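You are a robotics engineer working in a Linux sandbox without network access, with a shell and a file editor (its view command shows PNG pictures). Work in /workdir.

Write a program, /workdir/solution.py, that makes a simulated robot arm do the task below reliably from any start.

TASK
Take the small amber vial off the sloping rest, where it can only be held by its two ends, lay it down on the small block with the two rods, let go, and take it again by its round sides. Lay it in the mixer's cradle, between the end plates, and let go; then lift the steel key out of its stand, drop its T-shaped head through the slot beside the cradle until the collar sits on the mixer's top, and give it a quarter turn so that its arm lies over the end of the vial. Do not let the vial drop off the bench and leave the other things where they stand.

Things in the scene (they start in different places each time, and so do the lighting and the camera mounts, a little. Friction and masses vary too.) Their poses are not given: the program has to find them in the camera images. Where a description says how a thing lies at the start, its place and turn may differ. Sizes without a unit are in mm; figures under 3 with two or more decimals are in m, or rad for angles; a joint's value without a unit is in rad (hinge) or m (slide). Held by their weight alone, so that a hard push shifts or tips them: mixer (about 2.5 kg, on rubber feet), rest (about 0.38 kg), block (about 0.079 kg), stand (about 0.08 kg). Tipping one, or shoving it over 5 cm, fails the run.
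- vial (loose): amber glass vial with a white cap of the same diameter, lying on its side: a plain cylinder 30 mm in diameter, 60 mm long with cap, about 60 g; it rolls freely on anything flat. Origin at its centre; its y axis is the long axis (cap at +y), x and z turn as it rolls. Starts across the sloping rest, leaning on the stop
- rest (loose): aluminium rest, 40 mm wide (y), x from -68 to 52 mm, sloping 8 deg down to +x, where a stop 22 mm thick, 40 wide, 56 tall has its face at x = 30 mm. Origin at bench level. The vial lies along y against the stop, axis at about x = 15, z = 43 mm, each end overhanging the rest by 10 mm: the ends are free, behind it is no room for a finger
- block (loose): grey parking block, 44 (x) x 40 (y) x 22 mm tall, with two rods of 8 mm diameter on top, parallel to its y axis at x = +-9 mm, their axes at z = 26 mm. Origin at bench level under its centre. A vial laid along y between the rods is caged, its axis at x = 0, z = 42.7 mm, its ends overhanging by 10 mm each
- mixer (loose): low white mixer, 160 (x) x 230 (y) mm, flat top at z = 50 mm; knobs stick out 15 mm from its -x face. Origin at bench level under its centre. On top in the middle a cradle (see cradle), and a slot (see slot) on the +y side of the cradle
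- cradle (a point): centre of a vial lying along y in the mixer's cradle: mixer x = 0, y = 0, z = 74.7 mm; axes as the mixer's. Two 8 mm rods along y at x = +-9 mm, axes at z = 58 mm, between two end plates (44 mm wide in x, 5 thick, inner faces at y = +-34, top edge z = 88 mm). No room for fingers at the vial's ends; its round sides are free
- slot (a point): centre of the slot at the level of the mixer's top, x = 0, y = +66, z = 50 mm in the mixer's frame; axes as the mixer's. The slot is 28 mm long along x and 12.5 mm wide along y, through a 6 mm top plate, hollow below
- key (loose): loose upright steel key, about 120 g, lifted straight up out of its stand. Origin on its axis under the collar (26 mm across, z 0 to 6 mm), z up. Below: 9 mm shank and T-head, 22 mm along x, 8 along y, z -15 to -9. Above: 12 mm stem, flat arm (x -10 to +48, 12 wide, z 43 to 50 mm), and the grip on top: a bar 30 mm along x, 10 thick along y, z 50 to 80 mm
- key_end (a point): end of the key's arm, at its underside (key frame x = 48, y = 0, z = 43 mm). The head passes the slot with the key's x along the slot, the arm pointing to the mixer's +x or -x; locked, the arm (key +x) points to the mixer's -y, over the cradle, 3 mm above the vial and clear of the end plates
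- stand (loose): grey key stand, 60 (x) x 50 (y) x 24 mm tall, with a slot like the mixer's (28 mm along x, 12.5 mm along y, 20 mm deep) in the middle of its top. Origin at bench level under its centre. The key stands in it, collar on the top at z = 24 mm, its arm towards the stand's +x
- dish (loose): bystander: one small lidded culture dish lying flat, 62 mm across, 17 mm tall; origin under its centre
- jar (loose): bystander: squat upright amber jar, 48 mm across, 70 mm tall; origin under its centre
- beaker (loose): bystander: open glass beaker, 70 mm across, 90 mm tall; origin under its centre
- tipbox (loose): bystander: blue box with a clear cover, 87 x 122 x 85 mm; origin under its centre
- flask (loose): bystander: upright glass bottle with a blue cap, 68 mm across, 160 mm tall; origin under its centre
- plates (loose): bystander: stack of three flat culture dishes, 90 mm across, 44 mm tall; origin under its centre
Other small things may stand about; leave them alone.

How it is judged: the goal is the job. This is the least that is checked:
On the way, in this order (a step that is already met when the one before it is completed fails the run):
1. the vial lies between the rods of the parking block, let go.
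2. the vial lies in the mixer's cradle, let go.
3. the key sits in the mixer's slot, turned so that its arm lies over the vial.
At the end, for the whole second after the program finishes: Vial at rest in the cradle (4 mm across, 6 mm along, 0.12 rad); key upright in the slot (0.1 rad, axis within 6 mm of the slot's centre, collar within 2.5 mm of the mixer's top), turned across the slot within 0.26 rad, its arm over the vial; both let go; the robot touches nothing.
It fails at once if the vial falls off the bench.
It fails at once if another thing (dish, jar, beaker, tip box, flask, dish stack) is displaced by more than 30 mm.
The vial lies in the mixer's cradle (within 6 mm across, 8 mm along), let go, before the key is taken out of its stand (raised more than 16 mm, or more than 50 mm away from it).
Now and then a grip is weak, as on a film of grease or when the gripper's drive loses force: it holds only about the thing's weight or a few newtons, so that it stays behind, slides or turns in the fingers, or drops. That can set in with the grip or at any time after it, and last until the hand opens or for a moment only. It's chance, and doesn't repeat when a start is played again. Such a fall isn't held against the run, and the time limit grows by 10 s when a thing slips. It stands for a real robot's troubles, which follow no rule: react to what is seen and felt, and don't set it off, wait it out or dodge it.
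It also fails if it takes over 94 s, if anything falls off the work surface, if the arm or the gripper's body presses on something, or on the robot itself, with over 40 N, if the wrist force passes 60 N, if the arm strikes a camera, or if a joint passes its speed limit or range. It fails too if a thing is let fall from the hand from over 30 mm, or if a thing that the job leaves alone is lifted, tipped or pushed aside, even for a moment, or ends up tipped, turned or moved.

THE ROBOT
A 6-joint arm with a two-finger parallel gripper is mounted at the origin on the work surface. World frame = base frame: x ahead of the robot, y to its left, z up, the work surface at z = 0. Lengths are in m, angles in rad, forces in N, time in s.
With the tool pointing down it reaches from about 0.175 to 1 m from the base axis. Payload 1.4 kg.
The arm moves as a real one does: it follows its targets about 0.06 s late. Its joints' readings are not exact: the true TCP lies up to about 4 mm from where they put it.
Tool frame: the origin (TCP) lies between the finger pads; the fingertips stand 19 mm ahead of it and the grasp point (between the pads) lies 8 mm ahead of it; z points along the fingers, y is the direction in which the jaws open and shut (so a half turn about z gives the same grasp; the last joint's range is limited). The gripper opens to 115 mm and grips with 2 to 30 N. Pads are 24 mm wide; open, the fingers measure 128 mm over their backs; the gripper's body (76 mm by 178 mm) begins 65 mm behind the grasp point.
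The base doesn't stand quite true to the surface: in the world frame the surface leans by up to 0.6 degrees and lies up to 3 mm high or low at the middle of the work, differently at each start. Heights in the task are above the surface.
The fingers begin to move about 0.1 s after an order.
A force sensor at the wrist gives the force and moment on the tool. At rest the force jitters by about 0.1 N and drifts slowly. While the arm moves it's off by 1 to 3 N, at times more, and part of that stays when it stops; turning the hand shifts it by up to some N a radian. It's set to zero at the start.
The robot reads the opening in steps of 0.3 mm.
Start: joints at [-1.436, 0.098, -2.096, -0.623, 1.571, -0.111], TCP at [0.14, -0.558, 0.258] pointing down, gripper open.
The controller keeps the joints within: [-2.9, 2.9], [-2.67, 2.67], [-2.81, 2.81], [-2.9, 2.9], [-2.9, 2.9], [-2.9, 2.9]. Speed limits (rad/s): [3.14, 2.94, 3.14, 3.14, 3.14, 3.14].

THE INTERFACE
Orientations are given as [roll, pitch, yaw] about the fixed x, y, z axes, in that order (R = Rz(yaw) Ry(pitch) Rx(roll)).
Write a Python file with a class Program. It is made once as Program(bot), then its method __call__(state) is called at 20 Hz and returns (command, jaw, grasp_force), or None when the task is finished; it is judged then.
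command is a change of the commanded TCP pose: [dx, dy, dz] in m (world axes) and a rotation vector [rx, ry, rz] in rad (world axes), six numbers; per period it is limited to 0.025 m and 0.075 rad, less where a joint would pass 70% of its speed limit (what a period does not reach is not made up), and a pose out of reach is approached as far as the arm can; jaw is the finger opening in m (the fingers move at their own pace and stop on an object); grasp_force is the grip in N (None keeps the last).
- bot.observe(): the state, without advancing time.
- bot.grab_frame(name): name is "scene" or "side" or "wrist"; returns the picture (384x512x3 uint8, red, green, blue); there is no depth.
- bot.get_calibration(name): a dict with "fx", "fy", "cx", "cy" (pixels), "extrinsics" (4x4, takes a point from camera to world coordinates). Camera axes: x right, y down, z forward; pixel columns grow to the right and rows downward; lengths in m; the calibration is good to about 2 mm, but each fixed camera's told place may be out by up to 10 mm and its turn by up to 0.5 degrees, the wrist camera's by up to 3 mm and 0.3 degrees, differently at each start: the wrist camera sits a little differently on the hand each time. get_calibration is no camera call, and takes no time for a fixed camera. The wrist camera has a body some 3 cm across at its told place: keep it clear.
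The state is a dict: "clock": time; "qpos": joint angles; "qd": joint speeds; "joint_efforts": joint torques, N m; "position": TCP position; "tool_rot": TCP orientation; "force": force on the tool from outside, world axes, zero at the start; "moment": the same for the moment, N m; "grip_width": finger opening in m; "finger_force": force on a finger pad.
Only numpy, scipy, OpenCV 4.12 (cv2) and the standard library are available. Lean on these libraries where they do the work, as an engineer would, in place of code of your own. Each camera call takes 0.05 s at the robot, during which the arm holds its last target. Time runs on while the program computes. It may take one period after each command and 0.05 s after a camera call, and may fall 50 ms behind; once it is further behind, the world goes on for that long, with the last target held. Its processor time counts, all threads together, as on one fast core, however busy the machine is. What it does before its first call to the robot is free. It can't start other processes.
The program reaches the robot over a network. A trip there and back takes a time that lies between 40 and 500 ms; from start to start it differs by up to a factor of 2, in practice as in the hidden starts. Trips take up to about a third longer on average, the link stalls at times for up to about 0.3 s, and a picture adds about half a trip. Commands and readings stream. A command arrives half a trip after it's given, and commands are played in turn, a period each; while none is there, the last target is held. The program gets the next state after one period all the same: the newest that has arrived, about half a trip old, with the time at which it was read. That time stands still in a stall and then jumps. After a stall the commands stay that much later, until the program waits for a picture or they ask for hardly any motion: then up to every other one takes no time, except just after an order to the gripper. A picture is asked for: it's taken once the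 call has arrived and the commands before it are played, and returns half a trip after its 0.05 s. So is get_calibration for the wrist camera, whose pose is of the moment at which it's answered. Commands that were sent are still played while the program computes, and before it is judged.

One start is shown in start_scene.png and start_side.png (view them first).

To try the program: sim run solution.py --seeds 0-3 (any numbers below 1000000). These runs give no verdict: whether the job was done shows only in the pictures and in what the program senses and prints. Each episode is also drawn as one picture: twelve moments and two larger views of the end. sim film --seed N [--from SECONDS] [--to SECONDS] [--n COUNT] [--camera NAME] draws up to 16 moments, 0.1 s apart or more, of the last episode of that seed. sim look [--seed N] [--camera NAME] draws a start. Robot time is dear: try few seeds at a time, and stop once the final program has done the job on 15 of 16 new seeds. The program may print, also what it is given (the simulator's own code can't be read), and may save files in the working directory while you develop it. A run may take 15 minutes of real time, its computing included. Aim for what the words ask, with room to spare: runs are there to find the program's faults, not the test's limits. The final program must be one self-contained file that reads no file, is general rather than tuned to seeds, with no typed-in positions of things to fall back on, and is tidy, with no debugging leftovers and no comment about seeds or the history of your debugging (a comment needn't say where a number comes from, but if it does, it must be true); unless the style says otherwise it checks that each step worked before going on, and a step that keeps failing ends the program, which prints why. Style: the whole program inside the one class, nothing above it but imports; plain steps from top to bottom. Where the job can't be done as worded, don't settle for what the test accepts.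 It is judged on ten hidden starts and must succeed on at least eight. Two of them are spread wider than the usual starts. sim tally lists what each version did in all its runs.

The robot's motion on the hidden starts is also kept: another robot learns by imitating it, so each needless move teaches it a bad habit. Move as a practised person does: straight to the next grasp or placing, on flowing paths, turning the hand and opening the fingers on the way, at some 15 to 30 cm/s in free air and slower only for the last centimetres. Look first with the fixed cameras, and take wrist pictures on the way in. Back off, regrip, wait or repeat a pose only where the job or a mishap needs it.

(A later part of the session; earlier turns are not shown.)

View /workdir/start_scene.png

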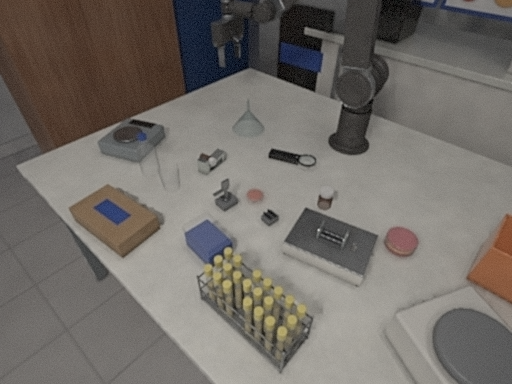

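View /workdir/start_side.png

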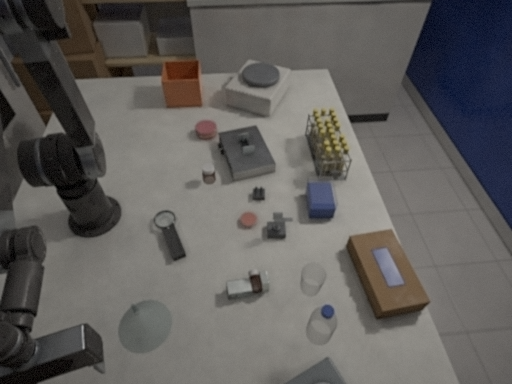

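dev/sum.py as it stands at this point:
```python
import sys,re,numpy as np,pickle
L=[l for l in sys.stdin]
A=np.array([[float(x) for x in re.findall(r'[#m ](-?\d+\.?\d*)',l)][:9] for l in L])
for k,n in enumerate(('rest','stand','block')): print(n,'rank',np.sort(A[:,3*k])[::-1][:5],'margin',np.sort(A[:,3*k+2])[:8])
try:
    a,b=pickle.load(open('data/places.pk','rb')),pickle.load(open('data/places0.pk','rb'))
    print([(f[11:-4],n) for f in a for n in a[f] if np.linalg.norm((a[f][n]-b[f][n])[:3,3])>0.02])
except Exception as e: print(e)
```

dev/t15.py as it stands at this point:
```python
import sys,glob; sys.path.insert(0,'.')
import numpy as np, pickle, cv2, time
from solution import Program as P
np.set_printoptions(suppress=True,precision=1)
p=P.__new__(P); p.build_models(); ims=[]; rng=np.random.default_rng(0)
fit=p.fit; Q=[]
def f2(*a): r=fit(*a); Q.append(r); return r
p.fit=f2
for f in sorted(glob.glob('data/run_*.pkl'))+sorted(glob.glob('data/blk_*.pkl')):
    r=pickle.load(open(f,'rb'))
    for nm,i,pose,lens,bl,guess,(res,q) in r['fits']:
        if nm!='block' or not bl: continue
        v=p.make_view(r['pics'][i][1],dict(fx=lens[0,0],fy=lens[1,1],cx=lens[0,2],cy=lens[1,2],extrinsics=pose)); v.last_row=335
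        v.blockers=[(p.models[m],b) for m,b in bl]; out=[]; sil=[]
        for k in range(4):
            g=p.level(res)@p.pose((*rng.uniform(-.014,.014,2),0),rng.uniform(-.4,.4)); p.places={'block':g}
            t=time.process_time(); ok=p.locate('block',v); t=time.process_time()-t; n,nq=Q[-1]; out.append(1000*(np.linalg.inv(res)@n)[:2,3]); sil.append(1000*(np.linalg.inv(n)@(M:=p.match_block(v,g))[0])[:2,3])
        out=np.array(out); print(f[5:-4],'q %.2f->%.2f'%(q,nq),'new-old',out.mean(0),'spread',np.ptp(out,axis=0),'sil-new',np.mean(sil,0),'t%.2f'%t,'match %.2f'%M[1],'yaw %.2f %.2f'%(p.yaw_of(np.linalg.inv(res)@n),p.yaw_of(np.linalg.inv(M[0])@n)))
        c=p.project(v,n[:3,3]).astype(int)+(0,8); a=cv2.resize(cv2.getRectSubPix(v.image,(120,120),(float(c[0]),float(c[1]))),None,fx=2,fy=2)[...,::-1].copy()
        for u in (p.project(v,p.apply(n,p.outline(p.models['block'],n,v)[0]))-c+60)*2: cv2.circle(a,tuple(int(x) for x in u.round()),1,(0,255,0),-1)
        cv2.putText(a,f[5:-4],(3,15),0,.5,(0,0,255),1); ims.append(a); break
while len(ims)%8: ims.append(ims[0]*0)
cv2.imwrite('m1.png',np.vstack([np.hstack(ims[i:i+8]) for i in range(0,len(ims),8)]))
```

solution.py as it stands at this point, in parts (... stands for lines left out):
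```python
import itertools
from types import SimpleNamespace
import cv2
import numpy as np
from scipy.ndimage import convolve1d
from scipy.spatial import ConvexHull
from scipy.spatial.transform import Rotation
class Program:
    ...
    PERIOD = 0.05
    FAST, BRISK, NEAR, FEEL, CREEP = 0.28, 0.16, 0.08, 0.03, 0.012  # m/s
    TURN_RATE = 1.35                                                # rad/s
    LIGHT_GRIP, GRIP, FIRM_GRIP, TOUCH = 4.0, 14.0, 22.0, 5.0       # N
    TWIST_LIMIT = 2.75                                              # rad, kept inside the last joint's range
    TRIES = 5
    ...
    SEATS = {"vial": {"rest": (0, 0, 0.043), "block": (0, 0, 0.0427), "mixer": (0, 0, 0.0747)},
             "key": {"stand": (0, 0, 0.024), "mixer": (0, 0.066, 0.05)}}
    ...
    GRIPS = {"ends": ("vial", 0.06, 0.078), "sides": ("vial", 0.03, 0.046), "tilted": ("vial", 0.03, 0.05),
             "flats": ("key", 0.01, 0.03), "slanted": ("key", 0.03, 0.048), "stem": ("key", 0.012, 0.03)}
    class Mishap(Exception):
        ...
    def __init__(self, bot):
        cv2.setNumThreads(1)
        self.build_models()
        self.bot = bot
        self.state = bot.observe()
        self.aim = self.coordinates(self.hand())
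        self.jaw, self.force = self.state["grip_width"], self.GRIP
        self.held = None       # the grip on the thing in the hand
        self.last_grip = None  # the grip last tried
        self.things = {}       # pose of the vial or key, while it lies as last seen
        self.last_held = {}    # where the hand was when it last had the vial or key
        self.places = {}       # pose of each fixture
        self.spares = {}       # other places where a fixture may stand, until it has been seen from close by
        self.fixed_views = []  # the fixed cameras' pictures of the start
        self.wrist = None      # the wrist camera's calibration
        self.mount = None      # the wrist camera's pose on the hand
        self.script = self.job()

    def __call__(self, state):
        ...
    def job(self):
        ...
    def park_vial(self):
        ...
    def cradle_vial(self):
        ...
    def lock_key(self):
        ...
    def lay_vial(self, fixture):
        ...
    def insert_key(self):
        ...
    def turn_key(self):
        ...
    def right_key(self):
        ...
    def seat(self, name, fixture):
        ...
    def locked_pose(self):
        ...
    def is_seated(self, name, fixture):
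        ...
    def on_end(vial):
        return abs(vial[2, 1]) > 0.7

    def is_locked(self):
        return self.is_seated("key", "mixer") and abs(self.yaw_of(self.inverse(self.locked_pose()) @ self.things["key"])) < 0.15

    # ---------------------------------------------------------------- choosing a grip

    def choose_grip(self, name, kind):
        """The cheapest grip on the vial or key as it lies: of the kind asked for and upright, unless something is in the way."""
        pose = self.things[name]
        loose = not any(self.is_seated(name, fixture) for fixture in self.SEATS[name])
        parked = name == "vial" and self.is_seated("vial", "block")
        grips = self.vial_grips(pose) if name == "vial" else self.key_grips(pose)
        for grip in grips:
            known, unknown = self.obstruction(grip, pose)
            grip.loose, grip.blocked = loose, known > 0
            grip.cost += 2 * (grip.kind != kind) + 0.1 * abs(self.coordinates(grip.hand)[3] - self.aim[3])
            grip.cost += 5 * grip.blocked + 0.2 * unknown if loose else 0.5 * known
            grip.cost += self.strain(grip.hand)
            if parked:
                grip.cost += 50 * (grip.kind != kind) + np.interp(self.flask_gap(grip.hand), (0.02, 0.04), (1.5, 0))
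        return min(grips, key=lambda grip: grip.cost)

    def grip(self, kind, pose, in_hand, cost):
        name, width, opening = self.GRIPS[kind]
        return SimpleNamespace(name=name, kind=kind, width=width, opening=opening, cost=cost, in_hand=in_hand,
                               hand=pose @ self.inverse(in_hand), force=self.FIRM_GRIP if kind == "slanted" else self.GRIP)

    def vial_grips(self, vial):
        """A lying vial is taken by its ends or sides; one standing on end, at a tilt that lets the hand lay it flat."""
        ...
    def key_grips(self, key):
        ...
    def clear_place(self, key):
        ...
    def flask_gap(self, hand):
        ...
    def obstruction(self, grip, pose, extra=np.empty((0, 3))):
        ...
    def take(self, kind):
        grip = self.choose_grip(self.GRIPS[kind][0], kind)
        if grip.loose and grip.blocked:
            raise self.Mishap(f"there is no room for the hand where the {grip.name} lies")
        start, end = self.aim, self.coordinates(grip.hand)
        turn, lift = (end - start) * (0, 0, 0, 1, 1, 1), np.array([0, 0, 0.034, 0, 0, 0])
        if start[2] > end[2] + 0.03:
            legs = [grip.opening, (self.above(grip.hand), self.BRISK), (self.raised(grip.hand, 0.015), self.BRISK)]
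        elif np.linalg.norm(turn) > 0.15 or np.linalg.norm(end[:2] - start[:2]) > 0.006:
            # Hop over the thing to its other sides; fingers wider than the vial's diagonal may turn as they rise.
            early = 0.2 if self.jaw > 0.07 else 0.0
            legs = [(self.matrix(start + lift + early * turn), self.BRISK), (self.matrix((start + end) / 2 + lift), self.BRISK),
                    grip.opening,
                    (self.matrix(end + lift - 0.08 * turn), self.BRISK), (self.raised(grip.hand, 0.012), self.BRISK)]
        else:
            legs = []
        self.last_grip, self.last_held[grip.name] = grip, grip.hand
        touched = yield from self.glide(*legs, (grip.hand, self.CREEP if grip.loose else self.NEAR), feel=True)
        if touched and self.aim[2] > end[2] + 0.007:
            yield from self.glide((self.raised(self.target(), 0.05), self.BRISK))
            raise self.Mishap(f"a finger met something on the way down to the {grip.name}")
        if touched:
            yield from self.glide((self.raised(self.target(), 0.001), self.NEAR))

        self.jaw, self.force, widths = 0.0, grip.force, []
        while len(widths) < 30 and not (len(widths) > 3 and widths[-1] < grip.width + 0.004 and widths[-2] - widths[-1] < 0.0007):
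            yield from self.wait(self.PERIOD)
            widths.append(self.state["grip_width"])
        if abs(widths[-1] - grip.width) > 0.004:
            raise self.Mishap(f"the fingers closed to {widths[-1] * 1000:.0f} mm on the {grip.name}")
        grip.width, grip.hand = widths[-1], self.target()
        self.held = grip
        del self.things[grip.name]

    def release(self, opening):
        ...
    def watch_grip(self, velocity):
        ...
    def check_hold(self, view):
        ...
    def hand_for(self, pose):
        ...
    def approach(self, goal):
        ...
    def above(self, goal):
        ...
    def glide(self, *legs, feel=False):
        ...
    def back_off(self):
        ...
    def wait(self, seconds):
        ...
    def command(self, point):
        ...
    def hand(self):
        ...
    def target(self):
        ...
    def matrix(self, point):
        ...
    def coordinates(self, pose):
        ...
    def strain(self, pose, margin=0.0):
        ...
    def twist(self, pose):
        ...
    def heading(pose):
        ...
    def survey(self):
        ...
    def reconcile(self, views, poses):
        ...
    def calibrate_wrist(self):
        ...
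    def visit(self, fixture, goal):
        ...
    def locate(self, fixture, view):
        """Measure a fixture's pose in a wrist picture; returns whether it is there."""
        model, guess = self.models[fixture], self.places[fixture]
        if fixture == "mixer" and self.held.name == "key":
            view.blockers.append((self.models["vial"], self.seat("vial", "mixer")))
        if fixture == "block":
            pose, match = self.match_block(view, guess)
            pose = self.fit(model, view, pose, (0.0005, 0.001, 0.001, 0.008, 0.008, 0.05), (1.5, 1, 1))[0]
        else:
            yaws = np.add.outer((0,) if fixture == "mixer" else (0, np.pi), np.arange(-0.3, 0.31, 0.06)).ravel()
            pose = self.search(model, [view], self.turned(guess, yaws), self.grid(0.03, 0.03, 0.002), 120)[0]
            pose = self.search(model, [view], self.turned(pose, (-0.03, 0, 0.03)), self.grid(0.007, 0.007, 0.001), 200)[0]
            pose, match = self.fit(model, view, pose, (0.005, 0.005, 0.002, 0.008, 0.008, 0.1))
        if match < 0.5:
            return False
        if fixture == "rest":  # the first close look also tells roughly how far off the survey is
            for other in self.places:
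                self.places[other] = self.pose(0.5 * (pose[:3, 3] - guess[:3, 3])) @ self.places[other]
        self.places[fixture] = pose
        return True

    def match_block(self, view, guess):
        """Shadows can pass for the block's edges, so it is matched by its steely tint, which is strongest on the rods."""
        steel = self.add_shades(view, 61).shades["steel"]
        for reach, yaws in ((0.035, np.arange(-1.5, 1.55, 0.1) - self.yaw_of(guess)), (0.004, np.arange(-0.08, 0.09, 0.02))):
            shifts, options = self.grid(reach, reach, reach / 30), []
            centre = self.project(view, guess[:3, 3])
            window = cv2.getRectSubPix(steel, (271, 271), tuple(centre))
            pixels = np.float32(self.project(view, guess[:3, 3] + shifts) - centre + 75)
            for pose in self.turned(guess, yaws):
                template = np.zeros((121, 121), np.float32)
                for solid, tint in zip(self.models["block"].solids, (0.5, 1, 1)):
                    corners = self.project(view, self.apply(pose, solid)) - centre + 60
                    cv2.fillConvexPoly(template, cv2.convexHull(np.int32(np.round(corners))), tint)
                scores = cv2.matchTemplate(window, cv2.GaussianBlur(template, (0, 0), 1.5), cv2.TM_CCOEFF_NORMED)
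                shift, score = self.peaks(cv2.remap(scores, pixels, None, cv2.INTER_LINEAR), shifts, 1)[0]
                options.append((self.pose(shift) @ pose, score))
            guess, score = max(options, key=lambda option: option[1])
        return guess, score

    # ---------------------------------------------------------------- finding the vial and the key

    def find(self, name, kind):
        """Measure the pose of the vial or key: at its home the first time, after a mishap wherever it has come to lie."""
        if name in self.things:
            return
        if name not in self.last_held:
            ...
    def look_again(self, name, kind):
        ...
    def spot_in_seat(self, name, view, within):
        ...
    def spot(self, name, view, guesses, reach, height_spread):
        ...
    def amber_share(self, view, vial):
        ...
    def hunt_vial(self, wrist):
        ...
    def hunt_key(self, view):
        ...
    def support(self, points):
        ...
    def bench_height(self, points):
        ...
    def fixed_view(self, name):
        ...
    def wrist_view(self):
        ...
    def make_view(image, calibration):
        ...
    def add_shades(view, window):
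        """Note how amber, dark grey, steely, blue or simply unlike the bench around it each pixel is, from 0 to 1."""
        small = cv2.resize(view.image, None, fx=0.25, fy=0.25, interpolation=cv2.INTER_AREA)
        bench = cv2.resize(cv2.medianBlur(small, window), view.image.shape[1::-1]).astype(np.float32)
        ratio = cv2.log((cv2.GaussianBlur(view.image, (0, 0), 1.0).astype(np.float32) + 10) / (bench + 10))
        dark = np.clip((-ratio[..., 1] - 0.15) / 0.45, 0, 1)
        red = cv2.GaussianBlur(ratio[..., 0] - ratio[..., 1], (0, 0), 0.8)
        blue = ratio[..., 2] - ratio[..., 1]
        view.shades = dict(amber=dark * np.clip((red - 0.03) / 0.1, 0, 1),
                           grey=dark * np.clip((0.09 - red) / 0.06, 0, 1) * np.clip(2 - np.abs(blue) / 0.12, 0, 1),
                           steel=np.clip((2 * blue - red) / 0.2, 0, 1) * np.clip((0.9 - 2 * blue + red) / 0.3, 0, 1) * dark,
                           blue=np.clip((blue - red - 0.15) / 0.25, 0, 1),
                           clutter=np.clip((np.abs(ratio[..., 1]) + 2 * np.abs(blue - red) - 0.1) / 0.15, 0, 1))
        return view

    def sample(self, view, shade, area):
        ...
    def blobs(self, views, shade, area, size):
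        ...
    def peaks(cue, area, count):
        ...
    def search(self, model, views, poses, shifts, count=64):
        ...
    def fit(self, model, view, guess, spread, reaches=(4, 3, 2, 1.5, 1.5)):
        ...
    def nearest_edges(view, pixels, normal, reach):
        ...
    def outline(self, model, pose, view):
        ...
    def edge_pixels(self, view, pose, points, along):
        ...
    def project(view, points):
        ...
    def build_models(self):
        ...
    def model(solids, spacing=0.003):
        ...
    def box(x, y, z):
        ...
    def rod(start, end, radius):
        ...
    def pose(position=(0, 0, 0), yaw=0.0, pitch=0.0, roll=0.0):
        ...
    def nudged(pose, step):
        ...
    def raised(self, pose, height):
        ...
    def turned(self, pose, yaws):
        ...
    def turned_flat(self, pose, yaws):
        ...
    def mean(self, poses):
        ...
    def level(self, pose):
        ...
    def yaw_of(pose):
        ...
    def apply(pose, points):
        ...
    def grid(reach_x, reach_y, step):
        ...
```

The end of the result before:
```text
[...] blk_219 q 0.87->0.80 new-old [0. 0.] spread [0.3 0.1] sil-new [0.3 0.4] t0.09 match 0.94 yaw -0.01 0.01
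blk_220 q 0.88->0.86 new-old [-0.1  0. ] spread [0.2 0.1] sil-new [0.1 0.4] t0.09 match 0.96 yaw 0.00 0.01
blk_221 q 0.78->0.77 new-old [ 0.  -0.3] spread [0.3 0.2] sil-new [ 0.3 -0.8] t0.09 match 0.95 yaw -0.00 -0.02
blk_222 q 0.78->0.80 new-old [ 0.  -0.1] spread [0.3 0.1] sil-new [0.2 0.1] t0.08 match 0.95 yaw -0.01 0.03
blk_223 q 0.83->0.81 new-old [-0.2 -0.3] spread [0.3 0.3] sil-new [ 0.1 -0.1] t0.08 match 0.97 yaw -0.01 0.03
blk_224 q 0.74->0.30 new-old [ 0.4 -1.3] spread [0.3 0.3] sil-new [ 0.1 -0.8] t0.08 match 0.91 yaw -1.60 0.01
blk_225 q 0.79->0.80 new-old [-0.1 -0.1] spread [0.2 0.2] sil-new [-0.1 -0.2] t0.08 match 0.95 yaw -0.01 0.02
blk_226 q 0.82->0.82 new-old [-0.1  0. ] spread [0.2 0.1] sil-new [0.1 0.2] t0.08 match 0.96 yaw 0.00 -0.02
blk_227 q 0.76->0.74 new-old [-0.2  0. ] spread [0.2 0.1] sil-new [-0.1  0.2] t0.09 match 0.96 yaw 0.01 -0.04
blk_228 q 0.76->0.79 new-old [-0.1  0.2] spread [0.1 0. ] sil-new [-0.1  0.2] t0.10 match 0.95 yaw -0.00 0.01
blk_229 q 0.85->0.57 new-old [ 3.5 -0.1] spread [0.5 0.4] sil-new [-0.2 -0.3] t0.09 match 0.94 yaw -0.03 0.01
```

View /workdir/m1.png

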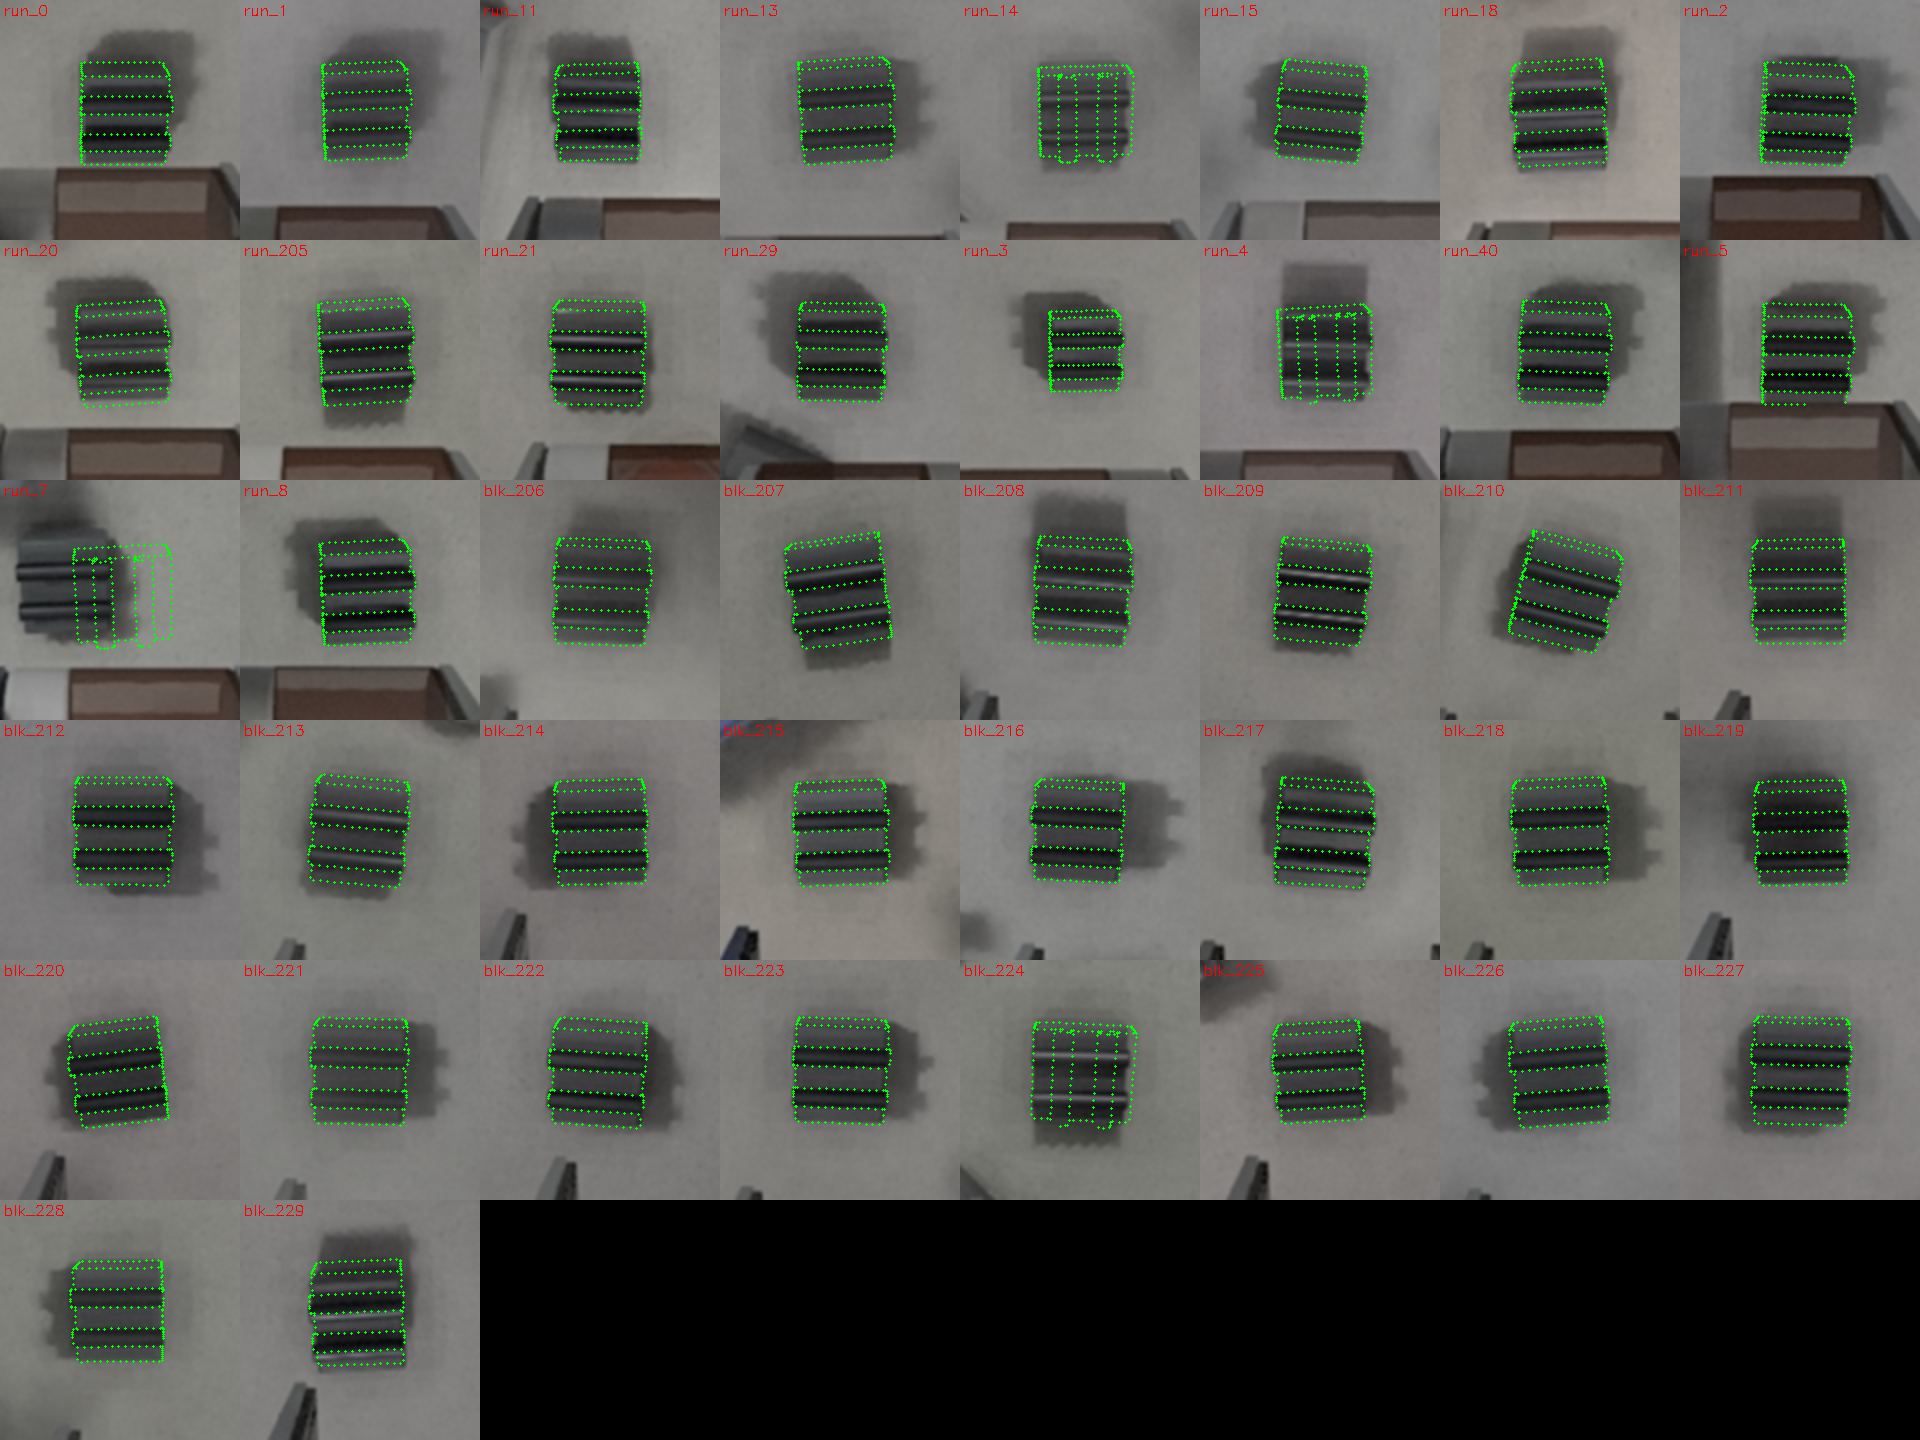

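```bash
cd /workdir && python3 - <<'E'
s=open('solution.py').read()
i=s.index('    def match_block(');j=s.index('    # ---------------------------------------------------------------- finding the vial and the key')
s=s[:i]+'''    def centre_block(self, view, guess):
        """Shadows can pass for the block's edges, so its place is found by its bluish tint, which is strongest on the rods.

        Returns the guess moved to the best match, and the correlation there.
        """
        centre, shifts = self.project(view, guess[:3, 3]), self.grid(0.035, 0.035, 0.0005)
        window = cv2.GaussianBlur(cv2.getRectSubPix(view.image, (271, 271), tuple(centre), patchType=cv2.CV_32F), (0, 0), 1) + 5
        tint = cv2.log(window[..., 2] ** 2 / window[..., 0] / window[..., 1])
        tint -= np.median(tint[90:180, 60:210][np.abs(tint[90:180, 60:210]) < 0.3])
        tint = np.interp(tint, (0, 0.25, 0.5, 0.6), (0, 1, 1, 0)).astype(np.float32)  # a full blue is some other thing
        template = np.zeros((121, 121), np.float32)
        for solid, strength in zip(self.models["block"].solids, (0.5, 1, 1)):
            corners = self.project(view, self.apply(guess, solid)) - centre + 60
            cv2.fillConvexPoly(template, cv2.convexHull(np.int32(np.round(corners))), strength)
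        scores = cv2.matchTemplate(tint, cv2.GaussianBlur(template, (0, 0), 1.5), cv2.TM_CCOEFF_NORMED)
        pixels = np.float32(self.project(view, guess[:3, 3] + shifts) - centre + 75)
        shift, score = self.peaks(cv2.remap(scores, pixels, None, cv2.INTER_LINEAR), shifts, 1)[0]
        return self.pose(shift) @ guess, score

'''+s[j:]
s=s.replace("        tint -= np.median(tint[90:180, 60:210][np.abs(tint[90:180, 60:210]) < 0.3])\n","        tint -= np.median(tint[np.abs(tint) < 0.3])\n")
def rep(a,b,n=1):
    global s
    assert s.count(a)==n,(a,s.count(a))
    s=s.replace(a,b)
rep('''            pose, match = self.match_block(view, guess)
''','''            guesses = self.turned(self.pose(self.centre_block(view, guess)[0][:3, 3]), np.arange(-1.56, 1.57, 0.04))
            pose, match = self.centre_block(view, self.search(model, [view], guesses, self.grid(0.003, 0.003, 0.001), 120)[0])
''')
rep('''                           steel=np.clip((2 * blue - red) / 0.2, 0, 1) * np.clip((0.9 - 2 * blue + red) / 0.3, 0, 1) * dark,
''','')
rep('how amber, dark grey, steely, blue or','how amber, dark grey, blue or')
open('solution.py','w').write(s)
t=open('dev/t15.py').read()
t=t.replace("p.match_block(v,g)","p.centre_block(v,n)")
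open('dev/t15.py','w').write(t)
E
OMP_NUM_THREADS=1 OPENBLAS_NUM_THREADS=1 python3 dev/t15.py
```

View /workdir/m1.png

```text
run_0 q 0.86->0.83 new-old [0.3 0.3] spread [0.2 0.1] sil-new [0. 0.] t0.06 match 0.94 yaw 0.00 0.00
run_1 q 0.77->0.73 new-old [-0.5  0.2] spread [0.3 0.1] sil-new [-1.  0.] t0.06 match 0.97 yaw -0.00 0.00
run_11 q 0.73->0.63 new-old [-3.5 -0.4] spread [0.5 0.1] sil-new [ 1. -0.] t0.06 match 0.95 yaw 0.02 0.00
run_13 q 0.88->0.83 new-old [-0.   0.2] spread [0.2 0.1] sil-new [ 0. -0.] t0.06 match 0.98 yaw 0.00 -0.00
run_14 q 0.85->0.80 new-old [0.5 0.2] spread [0.2 0. ] sil-new [ 0.3 -0. ] t0.06 match 0.93 yaw -0.00 -0.00
run_15 q 0.73->0.77 new-old [-0.1 -0.1] spread [0.1 0.1] sil-new [0. 0.] t0.06 match 0.92 yaw 0.00 -0.00
run_18 q 0.79->0.71 new-old [-0.1  0. ] spread [0.1 0. ] sil-new [0. 0.] t0.07 match 0.96 yaw -0.00 -0.00
run_2 q 0.77->0.74 new-old [-0.   0.3] spread [0.4 0.1] sil-new [ 0. -0.] t0.06 match 0.89 yaw -0.01 -0.00
run_20 q 0.79->0.40 new-old [-3.4 -0. ] spread [0.4 0.4] sil-new [1.  0.2] t0.06 match 0.91 yaw -0.00 0.00
run_205 q 0.72->0.71 new-old [13.9 -0.1] spread [0.5 0. ] sil-new [0. 0.] t0.05 match 0.97 yaw 0.00 -0.00
run_21 q 0.80->0.77 new-old [-0.1  0. ] spread [0.2 0.2] sil-new [0. 0.] t0.07 match 0.93 yaw -0.00 -0.00
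run_29 q 0.75->0.70 new-old [-0.1  0. ] spread [0.1 0.1] sil-new [0. 0.] t0.06 match 0.92 yaw -0.00 0.00
run_3 q 0.81->0.74 new-old [0.1 0. ] spread [0.4 0.1] sil-new [0.  0.7] t0.06 match 0.97 yaw -0.01 -0.00
run_4 q 0.72->0.54 new-old [-7.3  0.2] spread [0.8 0.1] sil-new [0.7 0. ] t0.06 match 0.93 yaw -0.01 0.00
run_40 q 0.85->0.83 new-old [ 0.1 -0. ] spread [0.3 0.1] sil-new [0. 0.] t0.06 match 0.96 yaw -0.00 0.00
run_5 q 0.77->0.70 new-old [-2.2  0.4] spread [0.3 0. ] sil-new [0.9 0.5] t0.06 match 0.88 yaw -0.01 0.00
run_7 q 0.79->0.71 new-old [ 0.2 -0.1] spread [0.1 0.2] sil-new [0. 0.] t0.06 match 0.73 yaw -0.00 0.00
run_8 q 0.83->0.80 new-old [0.4 0.1] spread [0.3 0. ] sil-new [1.  0.2] t0.06 match 0.96 yaw 0.00 -0.00
blk_206 q 0.73->0.67 new-old [-1.3 -0.1] spread [0.4 0.1] sil-new [-1.   0.2] t0.05 match 0.96 yaw 0.00 0.00
blk_207 q 0.78->0.64 new-old [11.3  0.3] spread [0.2 0.1] sil-new [0. 0.] t0.05 match 0.96 yaw 0.01 0.00
blk_208 q 0.74->0.63 new-old [3.5 0. ] spread [0.4 0.1] sil-new [-0.  0.] t0.05 match 0.95 yaw -0.00 -0.00
blk_209 q 0.79->0.78 new-old [ 0.2 -0. ] spread [0.1 0. ] sil-new [0. 0.] t0.06 match 0.96 yaw -0.01 -0.00
blk_210 q 0.50->0.69 new-old [ 3.5 -6.2] spread [0.1 0.1] sil-new [0. 0.] t0.05 match 0.95 yaw 0.03 0.00
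blk_211 q 0.80->0.65 new-old [-1.9  0.1] spread [0.3 0. ] sil-new [0. 0.] t0.05 match 0.97 yaw 0.00 -0.00
blk_212 q 0.79->0.76 new-old [-0.3 -0.2] spread [0.  0.1] sil-new [-0. -0.] t0.06 match 0.87 yaw -0.01 0.00
blk_213 q 0.71->0.70 new-old [0.3 0. ] spread [0.2 0. ] sil-new [ 0.7 -0.2] t0.05 match 0.96 yaw 0.00 0.00
blk_214 q 0.78->0.80 new-old [-0.1  0. ] spread [0.1 0.2] sil-new [0. 0.] t0.05 match 0.97 yaw -0.00 0.00
blk_215 q 0.85->0.84 new-old [ 0.1 -0.2] spread [0.1 0.1] sil-new [-0.  0.] t0.05 match 0.87 yaw -0.00 -0.00
blk_216 q 0.78->0.76 new-old [ 0. -0.] spread [0.3 0.1] sil-new [-0.  0.] t0.05 match 0.97 yaw -0.01 -0.00
blk_217 q 0.81->0.71 new-old [0.5 0.3] spread [0.2 0.1] sil-new [1.1 0.3] t0.05 match 0.96 yaw 0.01 -0.00
blk_218 q 0.75->0.78 new-old [-0.  0.] spread [0.2 0.1] sil-new [0. 0.] t0.05 match 0.98 yaw -0.00 -0.00
blk_219 q 0.87->0.81 new-old [-0.2 -0. ] spread [0.2 0.1] sil-new [0. 0.] t0.05 match 0.94 yaw -0.00 0.00
blk_220 q 0.88->0.85 new-old [-0.2 -0. ] spread [0.1 0.1] sil-new [0. 0.] t0.05 match 0.96 yaw 0.00 -0.00
blk_221 q 0.78->0.77 new-old [-0.  -0.3] spread [0.2 0.1] sil-new [ 0.  -1.1] t0.06 match 0.94 yaw -0.00 -0.00
blk_222 q 0.78->0.80 new-old [ 0.1 -0.1] spread [0.3 0.1] sil-new [0. 0.] t0.05 match 0.96 yaw -0.00 -0.00
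blk_223 q 0.83->0.81 new-old [-0.3 -0.2] spread [0.2 0.1] sil-new [0. 0.] t0.06 match 0.97 yaw -0.01 -0.00
blk_224 q 0.74->0.72 new-old [ 0.4 -0. ] spread [0.1 0.1] sil-new [0. 0.] t0.05 match 0.95 yaw -0.00 0.00
blk_225 q 0.79->0.80 new-old [-0.1 -0.1] spread [0.3 0.2] sil-new [-0.  0.] t0.05 match 0.95 yaw -0.01 0.00
blk_226 q 0.82->0.82 new-old [-0.1 -0. ] spread [0.1 0.2] sil-new [-0.  0.] t0.05 match 0.97 yaw -0.00 -0.00
blk_227 q 0.76->0.74 new-old [-0.1 -0. ] spread [0.1 0.1] sil-new [0. 0.] t0.06 match 0.97 yaw 0.00 0.00
blk_228 q 0.76->0.79 new-old [-0.1  0.1] spread [0.1 0. ] sil-new [0. 0.] t0.05 match 0.95 yaw 0.00 0.00
blk_229 q 0.85->0.71 new-old [ 1.1 -0.1] spread [0.2 0.2] sil-new [1.1 0. ] t0.05 match 0.95 yaw -0.01 0.00
```

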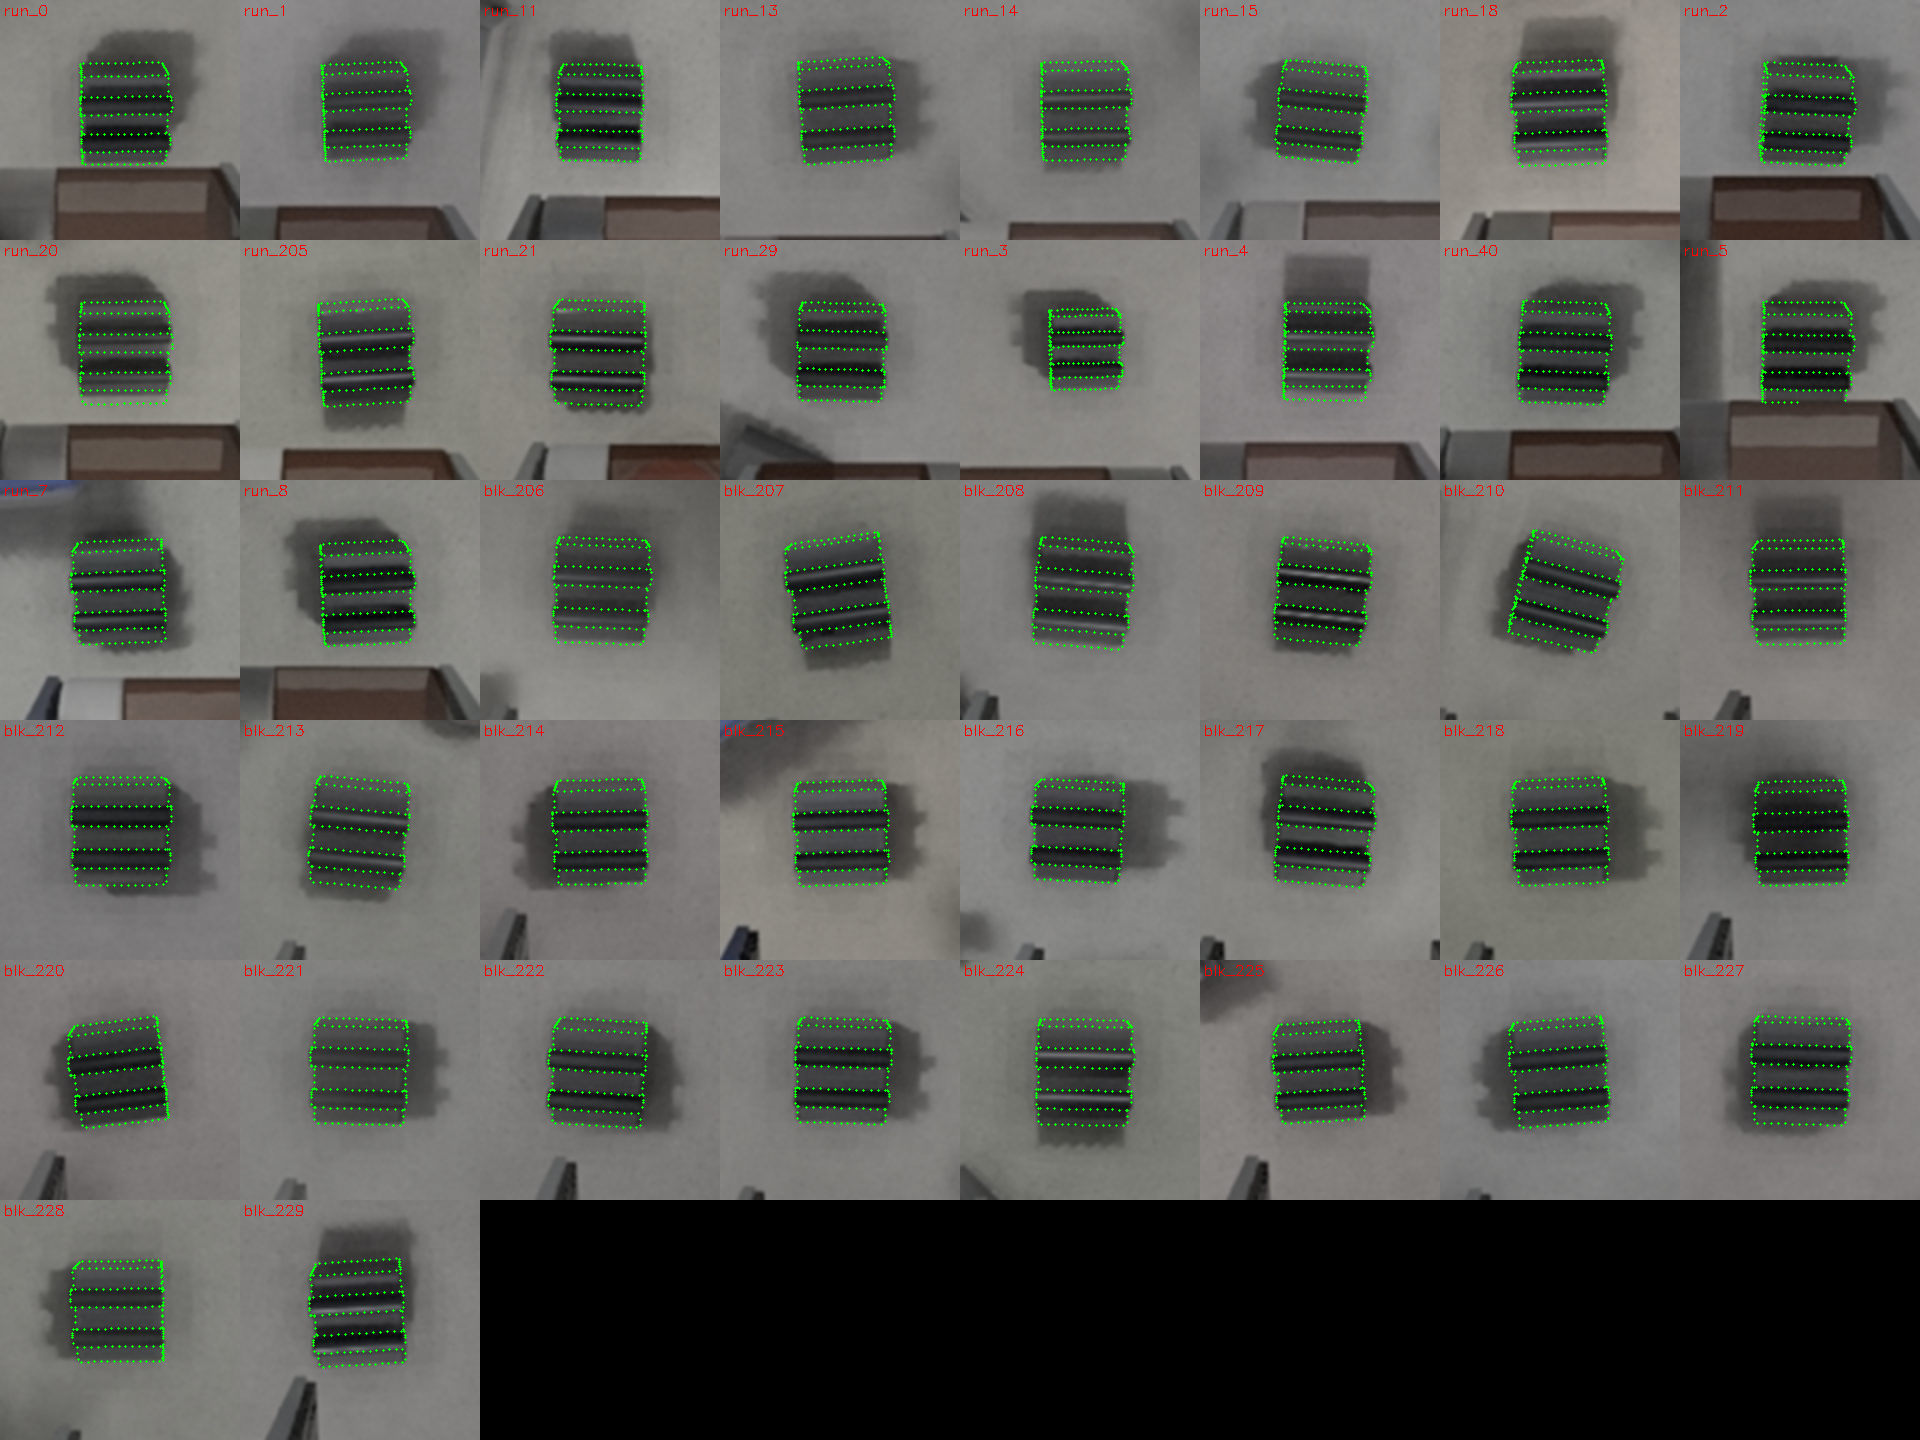

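```bash
cd /workdir && python3 - <<'E'
s=open('solution.py').read()
def rep(a,b,n=1):
    global s
    assert s.count(a)==n,(a,s.count(a))
    s=s.replace(a,b)
rep('        if match < 0.5:','        if match < (0.6 if fixture == "block" else 0.5):')
i=s.index('    def choose_grip(');j=s.index('    def grip(')
s=s[:i]+'''    def choose_grip(self, name, kind):
        """The cheapest grip on the vial or key as it lies: of the kind asked for and upright, unless something is in the way."""
        pose = self.things[name]
        loose = not any(self.is_seated(name, fixture) for fixture in self.SEATS[name])
        parked = name == "vial" and self.is_seated("vial", "block")
        other_kind = 50 if parked else 0.4 if loose and name == "vial" else 2
        grips = self.vial_grips(pose) if name == "vial" else self.key_grips(pose)
        for grip in grips:
            known, unknown = self.obstruction(grip, pose)
            grip.loose, grip.blocked = loose, known > 0
            turn = abs(self.coordinates(grip.hand)[3] - self.aim[3])
            grip.cost += other_kind * (grip.kind != kind) + 0.1 * turn + self.strain(grip.hand)
            grip.cost += 5 * grip.blocked + 0.2 * unknown + 3 * (grip.kind == self.bumped) if loose else 0.5 * known
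            if parked:
                grip.cost += np.interp(self.flask_gap(grip.hand), (0.02, 0.04), (1.5, 0))
        return min(grips, key=lambda grip: grip.cost)

'''+s[j:]
rep('''        self.things = {}  ''','''        self.bumped = None     # its kind, if a finger met something on the way in
        self.things = {}  ''')
rep('''        if touched and self.aim[2] > end[2] + 0.007:
''','''        self.bumped = grip.kind if touched and self.aim[2] > end[2] + 0.007 else None
        if self.bumped:
''')
open('solution.py','w').write(s)
E
export OMP_NUM_THREADS=1 OPENBLAS_NUM_THREADS=1; python3 dev/t14.py data/start_*.pkl | python3 dev/sum.py
```

```text
rest rank [1. 1. 0. 0. 0.] margin [0.07 0.1  0.13 0.13 0.14 0.15 0.17 0.17]
stand rank [2. 1. 1. 1. 1.] margin [0.03 0.05 0.07 0.07 0.07 0.07 0.08 0.08]
block rank [1. 0. 0. 0. 0.] margin [0.12 0.15 0.17 0.2  0.22 0.22 0.22 0.22]
[('16', 'block'), ('214', 'block')]
```

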